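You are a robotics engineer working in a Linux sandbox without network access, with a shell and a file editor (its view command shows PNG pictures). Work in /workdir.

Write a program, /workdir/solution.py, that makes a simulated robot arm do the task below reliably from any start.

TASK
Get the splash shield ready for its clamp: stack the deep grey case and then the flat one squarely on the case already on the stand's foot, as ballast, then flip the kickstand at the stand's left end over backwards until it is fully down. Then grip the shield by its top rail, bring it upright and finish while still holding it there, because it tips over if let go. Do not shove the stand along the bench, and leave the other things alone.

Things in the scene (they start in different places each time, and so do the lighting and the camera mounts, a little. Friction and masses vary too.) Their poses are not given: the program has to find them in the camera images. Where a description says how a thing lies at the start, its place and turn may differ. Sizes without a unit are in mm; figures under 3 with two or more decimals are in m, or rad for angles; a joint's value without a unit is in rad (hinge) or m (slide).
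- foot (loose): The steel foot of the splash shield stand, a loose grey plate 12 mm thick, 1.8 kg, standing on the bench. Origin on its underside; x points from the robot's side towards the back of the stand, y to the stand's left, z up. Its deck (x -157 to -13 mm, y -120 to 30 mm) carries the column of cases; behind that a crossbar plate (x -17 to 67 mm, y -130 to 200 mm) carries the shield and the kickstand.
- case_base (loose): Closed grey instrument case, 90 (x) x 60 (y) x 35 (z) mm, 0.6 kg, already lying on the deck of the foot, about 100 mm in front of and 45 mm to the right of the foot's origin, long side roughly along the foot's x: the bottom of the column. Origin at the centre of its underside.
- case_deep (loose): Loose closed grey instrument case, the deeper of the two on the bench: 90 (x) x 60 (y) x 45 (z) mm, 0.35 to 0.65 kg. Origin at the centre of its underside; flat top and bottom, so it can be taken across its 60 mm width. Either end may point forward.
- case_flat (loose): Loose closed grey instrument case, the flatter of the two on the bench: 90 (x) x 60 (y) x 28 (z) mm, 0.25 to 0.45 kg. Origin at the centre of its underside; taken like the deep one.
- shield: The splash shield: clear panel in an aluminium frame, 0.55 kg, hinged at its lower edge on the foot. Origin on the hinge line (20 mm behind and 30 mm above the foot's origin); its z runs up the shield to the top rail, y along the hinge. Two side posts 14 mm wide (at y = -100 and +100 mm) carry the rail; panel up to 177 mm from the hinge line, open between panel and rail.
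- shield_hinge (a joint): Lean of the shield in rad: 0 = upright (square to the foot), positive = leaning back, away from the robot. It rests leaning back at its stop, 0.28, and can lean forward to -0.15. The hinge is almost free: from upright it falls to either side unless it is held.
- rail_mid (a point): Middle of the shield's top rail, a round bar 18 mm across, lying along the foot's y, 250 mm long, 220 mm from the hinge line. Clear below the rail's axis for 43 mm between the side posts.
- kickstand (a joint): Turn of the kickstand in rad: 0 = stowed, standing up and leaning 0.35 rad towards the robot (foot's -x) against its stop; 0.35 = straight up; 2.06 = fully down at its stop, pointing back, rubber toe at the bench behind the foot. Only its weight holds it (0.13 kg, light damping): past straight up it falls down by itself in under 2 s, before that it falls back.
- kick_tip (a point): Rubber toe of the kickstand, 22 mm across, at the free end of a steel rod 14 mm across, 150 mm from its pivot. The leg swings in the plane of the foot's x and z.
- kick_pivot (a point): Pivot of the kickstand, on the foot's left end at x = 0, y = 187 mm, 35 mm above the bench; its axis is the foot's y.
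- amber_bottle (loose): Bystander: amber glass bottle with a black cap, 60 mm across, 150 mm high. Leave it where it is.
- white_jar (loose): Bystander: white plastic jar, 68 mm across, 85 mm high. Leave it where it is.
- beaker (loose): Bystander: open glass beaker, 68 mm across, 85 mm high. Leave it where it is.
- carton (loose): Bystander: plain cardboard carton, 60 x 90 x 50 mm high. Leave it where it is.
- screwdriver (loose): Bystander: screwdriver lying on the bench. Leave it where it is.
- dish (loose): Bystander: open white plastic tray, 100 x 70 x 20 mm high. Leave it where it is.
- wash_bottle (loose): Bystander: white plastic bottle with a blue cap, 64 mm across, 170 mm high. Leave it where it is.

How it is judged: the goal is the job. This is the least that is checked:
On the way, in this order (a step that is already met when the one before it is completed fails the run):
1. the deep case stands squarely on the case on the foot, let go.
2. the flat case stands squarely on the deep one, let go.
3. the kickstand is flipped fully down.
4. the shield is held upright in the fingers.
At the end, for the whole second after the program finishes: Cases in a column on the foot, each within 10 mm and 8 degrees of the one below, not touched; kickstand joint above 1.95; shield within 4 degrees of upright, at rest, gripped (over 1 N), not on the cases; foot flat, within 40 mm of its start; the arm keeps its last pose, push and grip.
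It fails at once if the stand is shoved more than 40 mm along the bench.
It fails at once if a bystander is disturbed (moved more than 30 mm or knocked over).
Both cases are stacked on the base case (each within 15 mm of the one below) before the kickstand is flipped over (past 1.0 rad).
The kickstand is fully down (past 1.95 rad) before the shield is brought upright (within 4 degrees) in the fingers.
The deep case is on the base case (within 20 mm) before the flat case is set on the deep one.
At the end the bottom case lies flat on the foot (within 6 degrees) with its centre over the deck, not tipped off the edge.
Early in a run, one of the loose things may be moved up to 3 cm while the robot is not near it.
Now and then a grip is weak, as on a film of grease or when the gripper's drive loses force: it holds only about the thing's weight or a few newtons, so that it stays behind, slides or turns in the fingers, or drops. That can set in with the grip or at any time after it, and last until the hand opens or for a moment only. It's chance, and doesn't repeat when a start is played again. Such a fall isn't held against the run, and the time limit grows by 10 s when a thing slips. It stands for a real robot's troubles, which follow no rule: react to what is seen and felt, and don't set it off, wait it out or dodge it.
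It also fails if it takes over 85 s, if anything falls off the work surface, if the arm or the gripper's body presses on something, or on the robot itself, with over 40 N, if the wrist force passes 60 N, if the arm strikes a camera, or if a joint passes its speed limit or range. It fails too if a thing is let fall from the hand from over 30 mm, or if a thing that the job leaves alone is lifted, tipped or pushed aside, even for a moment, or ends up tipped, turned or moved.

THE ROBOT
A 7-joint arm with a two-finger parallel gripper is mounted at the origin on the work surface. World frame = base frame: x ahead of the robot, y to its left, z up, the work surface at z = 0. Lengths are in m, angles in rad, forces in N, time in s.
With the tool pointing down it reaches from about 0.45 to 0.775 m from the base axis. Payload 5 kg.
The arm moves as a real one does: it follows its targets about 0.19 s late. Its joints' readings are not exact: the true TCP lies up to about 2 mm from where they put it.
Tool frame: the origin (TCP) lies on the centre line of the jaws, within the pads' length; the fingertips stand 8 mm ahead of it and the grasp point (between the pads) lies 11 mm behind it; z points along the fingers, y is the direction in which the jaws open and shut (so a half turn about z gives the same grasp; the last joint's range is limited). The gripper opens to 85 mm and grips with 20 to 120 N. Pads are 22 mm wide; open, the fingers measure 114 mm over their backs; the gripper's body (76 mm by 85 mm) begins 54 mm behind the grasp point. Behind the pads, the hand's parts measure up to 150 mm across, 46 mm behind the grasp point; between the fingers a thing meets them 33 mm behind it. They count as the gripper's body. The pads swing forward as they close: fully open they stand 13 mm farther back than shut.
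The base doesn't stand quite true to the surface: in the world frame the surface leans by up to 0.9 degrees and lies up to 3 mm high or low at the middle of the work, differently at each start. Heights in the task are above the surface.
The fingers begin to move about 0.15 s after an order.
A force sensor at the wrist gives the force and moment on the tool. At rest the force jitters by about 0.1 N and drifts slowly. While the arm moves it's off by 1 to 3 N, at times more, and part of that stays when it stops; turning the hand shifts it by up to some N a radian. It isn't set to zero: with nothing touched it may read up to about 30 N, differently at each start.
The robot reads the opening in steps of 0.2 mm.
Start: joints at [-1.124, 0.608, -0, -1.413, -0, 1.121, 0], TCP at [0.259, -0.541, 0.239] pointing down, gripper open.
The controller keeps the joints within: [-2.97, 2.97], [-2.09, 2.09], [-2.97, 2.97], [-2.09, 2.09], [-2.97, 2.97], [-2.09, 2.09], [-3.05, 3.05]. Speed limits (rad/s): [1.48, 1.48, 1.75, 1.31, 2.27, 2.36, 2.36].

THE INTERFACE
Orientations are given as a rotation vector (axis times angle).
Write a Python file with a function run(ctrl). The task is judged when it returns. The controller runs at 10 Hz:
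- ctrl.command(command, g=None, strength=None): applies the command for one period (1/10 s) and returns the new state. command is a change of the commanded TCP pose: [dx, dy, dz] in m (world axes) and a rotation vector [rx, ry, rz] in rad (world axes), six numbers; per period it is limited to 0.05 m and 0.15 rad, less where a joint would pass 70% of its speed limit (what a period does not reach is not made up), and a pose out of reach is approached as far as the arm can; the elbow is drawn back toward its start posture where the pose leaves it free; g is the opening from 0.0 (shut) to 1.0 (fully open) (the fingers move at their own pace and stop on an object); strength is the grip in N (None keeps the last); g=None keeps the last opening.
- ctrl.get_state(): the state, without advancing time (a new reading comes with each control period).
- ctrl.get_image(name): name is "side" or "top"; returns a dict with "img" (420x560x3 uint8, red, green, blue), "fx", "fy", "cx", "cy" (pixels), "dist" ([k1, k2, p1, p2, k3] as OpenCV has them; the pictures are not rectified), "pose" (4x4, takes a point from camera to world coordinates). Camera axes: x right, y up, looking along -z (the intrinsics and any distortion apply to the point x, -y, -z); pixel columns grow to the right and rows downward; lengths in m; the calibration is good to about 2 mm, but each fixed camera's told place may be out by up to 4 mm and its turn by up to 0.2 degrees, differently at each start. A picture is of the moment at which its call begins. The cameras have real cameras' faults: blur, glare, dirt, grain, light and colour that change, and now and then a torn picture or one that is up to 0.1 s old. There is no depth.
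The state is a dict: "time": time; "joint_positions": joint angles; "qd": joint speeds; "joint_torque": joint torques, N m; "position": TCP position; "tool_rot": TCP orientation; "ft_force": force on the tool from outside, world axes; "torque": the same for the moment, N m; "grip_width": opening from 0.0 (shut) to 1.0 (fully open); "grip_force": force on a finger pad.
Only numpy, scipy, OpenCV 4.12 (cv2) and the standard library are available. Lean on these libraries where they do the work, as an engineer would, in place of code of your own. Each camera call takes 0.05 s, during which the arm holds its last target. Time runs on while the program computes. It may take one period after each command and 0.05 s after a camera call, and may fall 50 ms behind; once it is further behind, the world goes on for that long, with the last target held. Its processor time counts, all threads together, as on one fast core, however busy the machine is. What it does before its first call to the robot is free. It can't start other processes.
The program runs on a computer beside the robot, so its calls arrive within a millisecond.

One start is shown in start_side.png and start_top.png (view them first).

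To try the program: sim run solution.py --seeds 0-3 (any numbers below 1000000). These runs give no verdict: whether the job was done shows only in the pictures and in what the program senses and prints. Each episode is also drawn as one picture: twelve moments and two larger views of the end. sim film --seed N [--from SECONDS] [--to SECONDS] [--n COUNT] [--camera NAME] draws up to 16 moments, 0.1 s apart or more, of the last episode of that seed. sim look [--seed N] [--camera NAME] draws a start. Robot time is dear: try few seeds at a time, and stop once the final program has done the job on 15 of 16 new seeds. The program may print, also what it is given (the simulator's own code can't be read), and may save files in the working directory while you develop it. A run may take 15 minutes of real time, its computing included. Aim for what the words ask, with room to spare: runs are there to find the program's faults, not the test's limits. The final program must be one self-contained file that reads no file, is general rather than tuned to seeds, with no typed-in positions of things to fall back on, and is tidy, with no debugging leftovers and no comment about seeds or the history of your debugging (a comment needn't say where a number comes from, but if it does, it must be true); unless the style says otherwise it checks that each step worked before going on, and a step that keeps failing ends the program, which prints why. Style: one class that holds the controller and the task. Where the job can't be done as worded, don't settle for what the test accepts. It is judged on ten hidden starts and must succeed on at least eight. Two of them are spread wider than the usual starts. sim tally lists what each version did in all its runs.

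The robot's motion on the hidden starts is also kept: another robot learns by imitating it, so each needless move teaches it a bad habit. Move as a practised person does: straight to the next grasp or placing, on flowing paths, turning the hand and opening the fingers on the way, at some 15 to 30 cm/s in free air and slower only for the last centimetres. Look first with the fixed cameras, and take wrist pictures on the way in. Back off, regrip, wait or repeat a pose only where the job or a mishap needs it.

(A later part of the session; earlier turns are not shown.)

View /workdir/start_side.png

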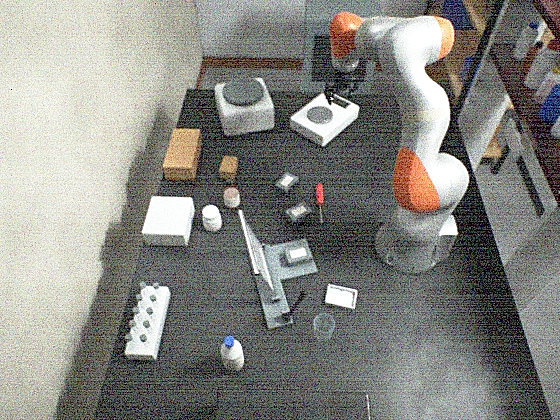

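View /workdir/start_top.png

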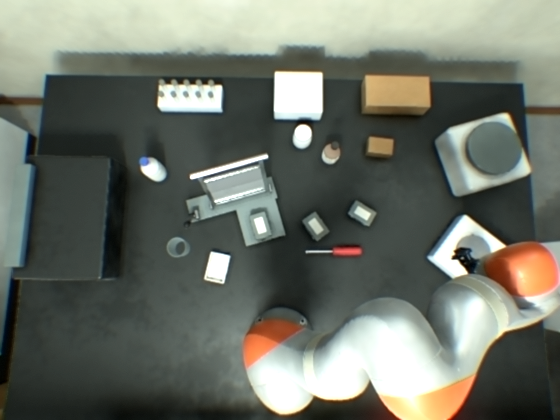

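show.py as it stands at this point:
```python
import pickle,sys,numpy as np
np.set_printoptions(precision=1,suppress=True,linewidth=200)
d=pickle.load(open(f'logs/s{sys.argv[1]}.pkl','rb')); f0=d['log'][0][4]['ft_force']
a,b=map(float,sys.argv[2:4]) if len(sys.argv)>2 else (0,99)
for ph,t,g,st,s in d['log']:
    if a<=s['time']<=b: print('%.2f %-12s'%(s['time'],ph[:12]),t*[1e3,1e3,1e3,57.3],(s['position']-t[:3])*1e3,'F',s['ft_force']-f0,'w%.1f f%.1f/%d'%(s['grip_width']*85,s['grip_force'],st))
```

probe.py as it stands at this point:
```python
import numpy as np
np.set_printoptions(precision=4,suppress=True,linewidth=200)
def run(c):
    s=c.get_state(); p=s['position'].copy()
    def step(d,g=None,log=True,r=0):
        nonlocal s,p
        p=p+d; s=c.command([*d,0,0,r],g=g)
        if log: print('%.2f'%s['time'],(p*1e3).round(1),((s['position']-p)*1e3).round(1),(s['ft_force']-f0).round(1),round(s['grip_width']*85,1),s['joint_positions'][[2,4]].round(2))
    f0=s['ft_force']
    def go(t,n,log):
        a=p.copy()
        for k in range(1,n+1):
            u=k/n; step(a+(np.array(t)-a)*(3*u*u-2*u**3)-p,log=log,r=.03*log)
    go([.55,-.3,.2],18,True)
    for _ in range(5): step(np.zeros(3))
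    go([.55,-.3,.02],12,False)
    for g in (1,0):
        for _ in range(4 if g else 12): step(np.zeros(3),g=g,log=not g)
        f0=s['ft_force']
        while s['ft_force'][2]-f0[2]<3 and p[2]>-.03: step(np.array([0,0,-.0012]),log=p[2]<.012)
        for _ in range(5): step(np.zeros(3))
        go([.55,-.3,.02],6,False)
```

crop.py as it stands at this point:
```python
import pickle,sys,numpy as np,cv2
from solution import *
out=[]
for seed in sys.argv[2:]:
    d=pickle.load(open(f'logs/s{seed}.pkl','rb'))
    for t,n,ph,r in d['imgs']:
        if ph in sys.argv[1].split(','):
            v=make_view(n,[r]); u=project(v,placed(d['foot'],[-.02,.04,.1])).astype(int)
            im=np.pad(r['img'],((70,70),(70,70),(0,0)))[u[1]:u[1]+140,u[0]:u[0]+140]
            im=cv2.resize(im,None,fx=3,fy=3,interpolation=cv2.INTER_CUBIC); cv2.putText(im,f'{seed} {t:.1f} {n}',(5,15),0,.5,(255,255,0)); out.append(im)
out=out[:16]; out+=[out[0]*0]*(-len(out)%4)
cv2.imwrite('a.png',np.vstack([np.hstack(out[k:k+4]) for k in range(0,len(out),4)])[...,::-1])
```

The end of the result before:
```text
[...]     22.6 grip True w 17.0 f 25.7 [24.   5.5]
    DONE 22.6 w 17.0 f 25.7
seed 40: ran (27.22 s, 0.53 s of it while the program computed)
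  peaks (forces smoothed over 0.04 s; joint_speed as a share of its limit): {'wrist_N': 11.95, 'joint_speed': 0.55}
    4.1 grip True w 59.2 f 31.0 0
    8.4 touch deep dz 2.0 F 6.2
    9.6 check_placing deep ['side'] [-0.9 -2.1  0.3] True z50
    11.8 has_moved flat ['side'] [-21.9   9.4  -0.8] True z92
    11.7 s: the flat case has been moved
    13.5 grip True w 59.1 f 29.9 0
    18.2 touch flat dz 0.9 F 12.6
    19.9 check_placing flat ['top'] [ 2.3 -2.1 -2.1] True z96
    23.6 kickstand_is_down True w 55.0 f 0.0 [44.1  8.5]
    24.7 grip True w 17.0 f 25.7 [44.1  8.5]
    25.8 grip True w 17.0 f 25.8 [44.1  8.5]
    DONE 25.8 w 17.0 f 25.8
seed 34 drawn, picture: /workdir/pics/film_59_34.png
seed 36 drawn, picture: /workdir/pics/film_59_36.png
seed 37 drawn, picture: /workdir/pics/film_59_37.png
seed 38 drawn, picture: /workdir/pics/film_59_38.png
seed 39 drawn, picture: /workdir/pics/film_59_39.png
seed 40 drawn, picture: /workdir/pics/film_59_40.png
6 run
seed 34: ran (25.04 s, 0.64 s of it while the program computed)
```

```bash
cd /workdir; ls -lt logs pics | head -24; python3 show.py 34 11.3 16; sim tally
```

```text
pics:
total 23268
-rw-r--r-- 1 agent agent 1783796 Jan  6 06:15 film_60_34.png
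-rw-r--r-- 1 agent agent 1752094 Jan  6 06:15 film_59_40.png
-rw-r--r-- 1 agent agent 1782720 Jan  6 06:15 film_59_39.png
-rw-r--r-- 1 agent agent 1767990 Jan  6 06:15 film_59_38.png
-rw-r--r-- 1 agent agent 1785086 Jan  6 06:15 film_59_37.png
-rw-r--r-- 1 agent agent 1732454 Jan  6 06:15 film_59_36.png
-rw-r--r-- 1 agent agent 1745779 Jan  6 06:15 film_59_34.png
-rw-r--r-- 1 agent agent 1799810 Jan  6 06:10 film_53_35.png
-rw-r--r-- 1 agent agent 1690376 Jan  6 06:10 film_53_34.png
-rw-r--r-- 1 agent agent 1734119 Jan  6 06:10 film_53_33.png
-rw-r--r-- 1 agent agent 1298677 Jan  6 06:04 part_1_33.png
-rw-r--r-- 1 agent agent 1059857 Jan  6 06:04 part_0_33.png
-rw-r--r-- 1 agent agent 1612713 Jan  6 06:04 film_50_33.png
-rw-r--r-- 1 agent agent 1610726 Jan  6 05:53 film_49_33.png
-rw-r--r-- 1 agent agent  347012 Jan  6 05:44 look_2.png
-rw-r--r-- 1 agent agent  294261 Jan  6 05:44 look_1.png

logs:
total 176932
-rw-r--r-- 1 agent agent 21310837 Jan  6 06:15 s34.pkl
-rw-r--r-- 1 agent agent 21324766 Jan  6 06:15 s40.pkl
-rw-r--r-- 1 agent agent 19188085 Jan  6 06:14 s39.pkl
11.39 pick         [ 605.5 -351.7   29.1  -62.2] [ 0.1  0.2 32.4] F [-0.1  1.5  0.2] w75.0 f0.0/25
11.49 pick         [ 605.5 -351.7   18.9  -62.2] [ 0.1  0.  25.1] F [-0.6  1.2 -1.2] w75.0 f0.0/25
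11.59 pick         [ 605.5 -351.7   15.5  -62.2] [ 0.  -0.  14.6] F [-0.3  0.8 -1.1] w75.0 f0.0/25
11.74 pick         [ 605.5 -351.7   15.5  -62.2] [-0.1  0.1  3.7] F [-0.2  0.6 -0.9] w75.0 f0.0/25
11.84 pick         [ 605.5 -351.7   19.9  -62.2] [-0.1  0.1 -2.8] F [-0.2  0.7 -0.8] w69.2 f0.0/25
11.94 pick         [ 605.5 -351.7   19.9  -62.2] [ 0.  -0.  -1.7] F [-1.1  1.5 -4. ] w58.9 f29.4/25
12.04 grip         [ 605.5 -351.7   19.9  -62.2] [-0.2  0.1 -1. ] F [ 0.1  0.4 -3.9] w58.9 f29.4/25
12.14 set_down     [ 605.5 -351.7   23.3  -62.2] [-0.2  0.1 -3.7] F [-0.1  0.9 -4.6] w58.9 f29.4/25
12.24 set_down     [ 605.5 -351.7   33.5  -62.2] [ -0.2   0.1 -11.9] F [-0.1  0.5 -4.9] w58.9 f29.4/25
12.34 set_down     [ 605.5 -351.7   50.6  -62.2] [ -0.2   0.2 -22.7] F [ 0.1  0.9 -5.5] w58.9 f29.4/25
12.44 set_down     [ 605.5 -351.7   74.1  -62.2] [ -0.2   0.2 -34.2] F [ 0.3  0.5 -6.1] w58.9 f29.4/25
12.54 set_down     [ 605.3 -351.2   94.9  -62.2] [  0.2  -0.4 -37.2] F [-0.4  0.9 -4.2] w58.9 f29.4/25
12.64 set_down     [ 603.1 -346.1  111.3  -61.3] [  2.4  -5.2 -33.6] F [-0.4 -0.2 -3.6] w58.9 f29.4/25
12.74 set_down     [ 598.2 -334.9  125.2  -59.4] [  6.  -13.6 -29. ] F [-0.2 -0.5 -3.4] w58.9 f29.4/25
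12.84 set_down     [ 590.1 -315.9  136.7  -56.3] [ 11.  -25.2 -24.5] F [ 0.9 -1.8 -3.4] w58.9 f29.3/25
12.94 set_down     [ 580.1 -292.7  144.1  -52.4] [ 15.4 -35.2 -18.3] F [ 1.1 -0.3 -3.2] w58.9 f29.4/25
13.04 set_down     [ 569.5 -268.   148.1  -48.3] [ 18.2 -41.  -12. ] F [-0.5 -0.2 -2.5] w58.9 f29.4/25
13.14 set_down     [ 558.7 -242.9  149.8  -44.2] [ 19.6 -44.   -6.8] F [-0.1 -0.2 -3.1] w58.9 f29.4/25
13.24 set_down     [ 548.  -217.7  150.   -40. ] [ 20.2 -45.1  -3.1] F [ 0.4  0.4 -3.8] w58.9 f29.4/25
13.34 set_down     [ 537.8 -192.3  150.   -35.7] [ 19.8 -45.7  -1.2] F [ 0.3  0.3 -3.7] w58.9 f29.4/25
13.44 set_down     [ 528.4 -166.5  150.   -31.5] [ 18.8 -46.2  -0.5] F [-0.7  0.2 -4.3] w58.9 f29.3/25
13.54 set_down     [ 519.9 -140.5  150.   -27.1] [ 17.5 -46.6  -0.2] F [ 0.4  0.8 -3.7] w58.9 f29.3/25
13.64 set_down     [ 512.1 -114.3  150.   -22.8] [ 16.1 -47.   -0.1] F [-0.3  1.  -4.5] w58.9 f29.3/25
13.79 set_down     [505.2 -87.8 150.  -18.4] [ 11.7 -39.   -0.1] F [ 0.3 -0.3 -4.1] w58.9 f29.3/25
13.89 set_down     [499.2 -61.1 150.  -13.9] [ 11.7 -44.5  -0.1] F [-0.3 -0.  -4.3] w58.9 f29.3/25
13.99 set_down     [494.1 -34.2 150.   -9.4] [ 10.9 -47.   -0.1] F [ 0.   0.5 -5.5] w58.9 f29.3/25
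14.09 set_down     [489.9  -7.2 150.   -4.9] [  9.5 -48.1  -0.1] F [-0.5  1.1 -4.2] w58.9 f29.3/25
14.19 set_down     [486.7  20.  150.   -0.4] [  8.  -48.7  -0.1] F [-0.3  0.  -4. ] w58.9 f29.3/25
14.34 set_down     [483.8  47.2 149.7   4.1] [  5.4 -40.4   0.1] F [-0.5 -0.2 -4. ] w58.9 f29.3/25
14.44 set_down     [481.   74.4 148.8   8.6] [  5.7 -45.8   0.9] F [-0.1 -0.5 -4.4] w58.9 f29.3/25
14.54 set_down     [478.2 100.7 146.9  13. ] [  5.7 -47.3   2.2] F [-0.4 -0.5 -4.1] w58.9 f29.3/25
14.64 set_down     [476.1 121.1 143.9  16.4] [  5.3 -42.1   3.9] F [ 0.6  1.4 -3.7] w58.9 f29.4/25
14.74 set_down     [474.7 134.3 139.8  18.6] [  4.1 -32.2   5.8] F [-0.5  2.1 -3.6] w58.9 f29.4/25
14.89 set_down     [474.2 139.5 134.8  19.5] [  1.7 -14.1   6.6] F [ 0.1  2.4 -3.3] w58.9 f29.3/25
14.99 set_down     [474.2 139.7 126.1  19.5] [ 0.8 -6.4 11.5] F [ 0.3  1.7 -3.5] w58.9 f29.4/25
15.09 set_down     [474.2 139.7 115.9  19.5] [ 0.3 -2.4 15.5] F [-0.1  0.9 -3.5] w58.9 f29.4/25
15.19 set_down     [474.2 139.7 112.5  19.5] [ 0.1 -0.9 10.9] F [-0.1  0.8 -4.5] w58.9 f29.4/25
15.29 touch_down   [474.2 139.7 112.5  19.5] [-0.1 -0.3  4.8] F [-0.3  0.5 -4.7] w58.9 f29.4/25
15.39 touch_down   [474.2 139.7 112.5  19.5] [-0.1 -0.2  1.7] F [ 0.1  0.8 -4.3] w58.9 f29.3/25
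15.49 touch_down   [474.2 139.7 112.5  19.5] [-0.2 -0.1  0.6] F [-0.   0.5 -4. ] w58.9 f29.3/25
15.59 touch_down   [474.2 139.7 112.2  19.5] [-0.1 -0.   0.5] F [ 0.1  0.7 -4.2] w58.9 f29.3/25
15.69 touch_down   [474.2 139.7 111.8  19.5] [-0.1 -0.   0.5] F [-0.   0.8 -4. ] w58.9 f29.3/25
15.79 touch_down   [474.2 139.7 111.5  19.5] [-0.1 -0.   0.5] F [-0.2  0.4 -3.8] w58.9 f29.3/25
15.89 touch_down   [474.2 139.7 111.1  19.5] [-0.1 -0.   0.5] F [-0.1  0.7 -4. ] w58.9 f29.3/25
15.99 touch_down   [474.2 139.7 110.8  19.5] [-0.1 -0.   0.6] F [-2.3 -0.1  6.5] w58.9 f30.5/25
version 1, grab.py: 12 runs, on seeds 0-11; peak wrist force 0 N, highest fall 0 mm, largest shift of a thing to be left alone 0 mm
version 2, grab.py: 36 runs, on seeds 12-47; peak wrist force 0 N, highest fall 0 mm, largest shift of a thing to be left alone 0 mm
version 3, probe.py: 1 runs, on seeds 33; peak wrist force 60 N, highest fall 0 mm, largest shift of a thing to be left alone 0 mm
version 4, dev.py: 1 runs, on seeds 33; peak wrist force 39 N, highest fall 0 mm, largest shift of a thing to be left alone 0 mm
version 5, dev.py: 3 runs, on seeds 33-35; peak wrist force 61 N, highest fall 0 mm, largest shift of a thing to be left alone 0 mm
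version 6, dev.py: 7 runs, on seeds 34,36-40; peak wrist force 62 N, highest fall 1 mm, largest shift of a thing to be left alone 16 mm
The program as it stands hasn't run.
```

```bash
cd /workdir; cat > diff.py <<'E'
import pickle,sys,numpy as np,cv2
out=[]
for seed in sys.argv[1:]:
    d=pickle.load(open(f'logs/s{seed}.pkl','rb'))
    s=[r['img'].mean(2) for t,n,ph,r in d['imgs'] if n=='side']
    f=lambda a:np.clip(128+70*(a-cv2.GaussianBlur(a,(0,0),15))/np.sqrt(cv2.GaussianBlur((a-cv2.GaussianBlur(a,(0,0),15))**2,(0,0),40)),0,255)
    a,b=f(np.mean(s[:3],0)),f(np.mean(s[-2:],0))
    im=cv2.resize(np.dstack([a,a,b])[120:410,150:400].astype(np.uint8),None,fx=2,fy=2); cv2.putText(im,seed,(5,20),0,.7,(0,255,255),2); out.append(im)
out+=[out[0]*0]*(-len(out)%4)
cv2.imwrite('a.png',np.vstack([np.hstack(out[k:k+4]) for k in range(0,len(out),4)]))
E
python3 diff.py 34 36 37 38 39 40
cat > probe.py <<'E'
import numpy as np, types
S=types.ModuleType('S'); exec(compile(open('/workdir/solution.py').read(),'solution.py','exec'),S.__dict__)
np.set_printoptions(precision=1,suppress=True,linewidth=200)
def run(c):
    T=S.ShieldTask(c); T.survey(); T.pick(T.deep); z0=T.state['position'][2]
    T.move([T.target+[0,0,.006,0]]); T.step(); T.step()
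    def show(tag): print(tag,'open %.2f w %.1f f %.1f dz %.1f Fz %.1f'%(T.opening*1e3,T.width()*1e3,T.state['grip_force'],1e3*(T.state['position'][2]-z0),T.lift_force()-T.free_force))
    S.GRIP=8
    for _ in range(3): T.step(); show('str8')
    S.GRIP=20
    for o in np.r_[50,54,56,57,np.arange(57.6,62,.2)]:
        T.opening=o/1e3; T.step(); T.step(); show('ramp')
        if T.state['grip_force']<10: break
    for _ in range(3): T.step(); show('hold')
    for _ in range(22):
        T.step(T.target-[0,0,.0005,0]); show('down')
        if T.lift_force()-T.free_force>30: break
    T.halt(.003); T.release(.07,.06); T.step(); T.step()
    S.GRIP=8; T.opening=0
    for _ in range(6): T.step(); show('regrip8')
    T.release(.07,.06); T.step(); S.GRIP=20; T.opening=.059
    for _ in range(6): T.step(); show('regrip59')
E
sim run probe.py --seeds 39
```

View /workdir/a.png

View /workdir/pics/film_59_34.png

```text
seed 39: ran (13.44 s, 0.49 s of it while the program computed)
  peaks (forces smoothed over 0.04 s; joint_speed as a share of its limit): {'wrist_N': 12.8, 'joint_speed': 0.48}
  printed:
    str8 open 0.00 w 59.2 f 28.2 dz 6.4 Fz -4.2
    str8 open 0.00 w 59.2 f 28.2 dz 6.6 Fz -4.3
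    str8 open 0.00 w 59.2 f 28.2 dz 6.7 Fz -4.5
    ramp open 50.00 w 59.2 f 28.2 dz 6.8 Fz -4.5
    ramp open 54.00 w 59.2 f 28.2 dz 6.7 Fz -4.7
    ramp open 56.00 w 59.2 f 28.2 dz 6.8 Fz -4.5
    ramp open 57.00 w 59.2 f 28.2 dz 6.7 Fz -4.4
    ramp open 57.60 w 59.2 f 28.2 dz 6.8 Fz -4.4
    ramp open 57.80 w 59.2 f 28.2 dz 6.8 Fz -4.5
    ramp open 58.00 w 59.2 f 28.2 dz 6.7 Fz -4.3
    ramp open 58.20 w 59.2 f 28.2 dz 6.7 Fz -4.3
    ramp open 58.40 w 59.2 f 28.2 dz 6.7 Fz -4.3
    ramp open 58.60 w 59.2 f 28.2 dz 6.8 Fz -4.3
    ramp open 58.80 w 59.2 f 28.2 dz 6.8 Fz -4.2
    ramp open 59.00 w 59.2 f 28.2 dz 6.8 Fz -4.4
    ramp open 59.20 w 59.2 f 26.5 dz 6.7 Fz -4.5
    ramp open 59.40 w 59.4 f 19.0 dz 6.7 Fz -4.3
    ramp open 59.60 w 59.6 f 11.9 dz 6.8 Fz -4.2
    ramp open 59.80 w 59.8 f 5.8 dz 6.8 Fz -4.3
    hold open 59.80 w 59.8 f 5.7 dz 6.7 Fz -4.3
    hold open 59.80 w 59.8 f 5.7 dz 6.7 Fz -4.4
    hold open 59.80 w 59.8 f 5.7 dz 6.7 Fz -4.4
    down open 59.80 w 59.8 f 5.7 dz 6.7 Fz -4.2
    down open 59.80 w 59.8 f 5.7 dz 6.5 Fz -4.3
    down open 59.80 w 59.8 f 5.7 dz 6.1 Fz -4.3
    down open 59.80 w 59.8 f 5.7 dz 5.6 Fz -4.3
    down open 59.80 w 59.8 f 5.7 dz 5.2 Fz -4.3
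    down open 59.80 w 59.8 f 5.7 dz 4.6 Fz -4.3
    down open 59.80 w 59.8 f 5.7 dz 4.2 Fz -4.4
    down open 59.80 w 59.8 f 5.7 dz 3.7 Fz -4.4
    down open 59.80 w 59.8 f 5.7 dz 3.1 Fz -4.1
    down open 59.80 w 59.8 f 5.7 dz 2.7 Fz -4.3
    down open 59.80 w 59.8 f 5.7 dz 2.1 Fz -4.1
    down open 59.80 w 59.8 f 5.7 dz 1.7 Fz -4.2
    down open 59.80 w 59.8 f 5.7 dz 1.1 Fz -4.1
    down open 59.80 w 59.8 f 5.7 dz 0.7 Fz -4.1
    down open 59.80 w 59.8 f 5.7 dz 0.2 Fz -4.2
    down open 59.80 w 59.8 f 5.7 dz -0.3 Fz -4.3
    down open 59.80 w 59.8 f 5.7 dz -0.8 Fz -4.0
    down open 59.80 w 59.8 f 5.9 dz -1.3 Fz -1.5
    down open 59.80 w 59.8 f 6.7 dz -1.6 Fz 13.6
    down open 59.80 w 59.8 f 5.1 dz -2.0 Fz 9.9
    down open 59.80 w 59.8 f 4.3 dz -2.5 Fz 8.2
    down open 59.80 w 59.8 f 4.0 dz -3.0 Fz 7.7
    regrip8 open 0.00 w 70.0 f 0.0 dz -0.1 Fz -0.4
    regrip8 open 0.00 w 64.2 f 0.0 dz -0.1 Fz -0.6
    regrip8 open 0.00 w 59.4 f 20.7 dz 0.1 Fz 5.6
    regrip8 open 0.00 w 59.4 f 20.7 dz 0.1 Fz 5.5
    regrip8 open 0.00 w 59.4 f 20.7 dz 0.1 Fz 5.6
    regrip8 open 0.00 w 59.4 f 20.7 dz 0.1 Fz 5.6
    regrip59 open 59.00 w 70.0 f 0.0 dz -0.0 Fz -0.6
    regrip59 open 59.00 w 64.2 f 0.0 dz -0.0 Fz -0.4
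    regrip59 open 59.00 w 59.4 f 20.0 dz 0.1 Fz 6.2
    regrip59 open 59.00 w 59.4 f 20.0 dz 0.1 Fz 6.6
    regrip59 open 59.00 w 59.4 f 20.0 dz 0.1 Fz 6.4
    regrip59 open 59.00 w 59.4 f 20.0 dz 0.1 Fz 6.4
seed 39 drawn, picture: /workdir/pics/film_61_39.png
1 run
```

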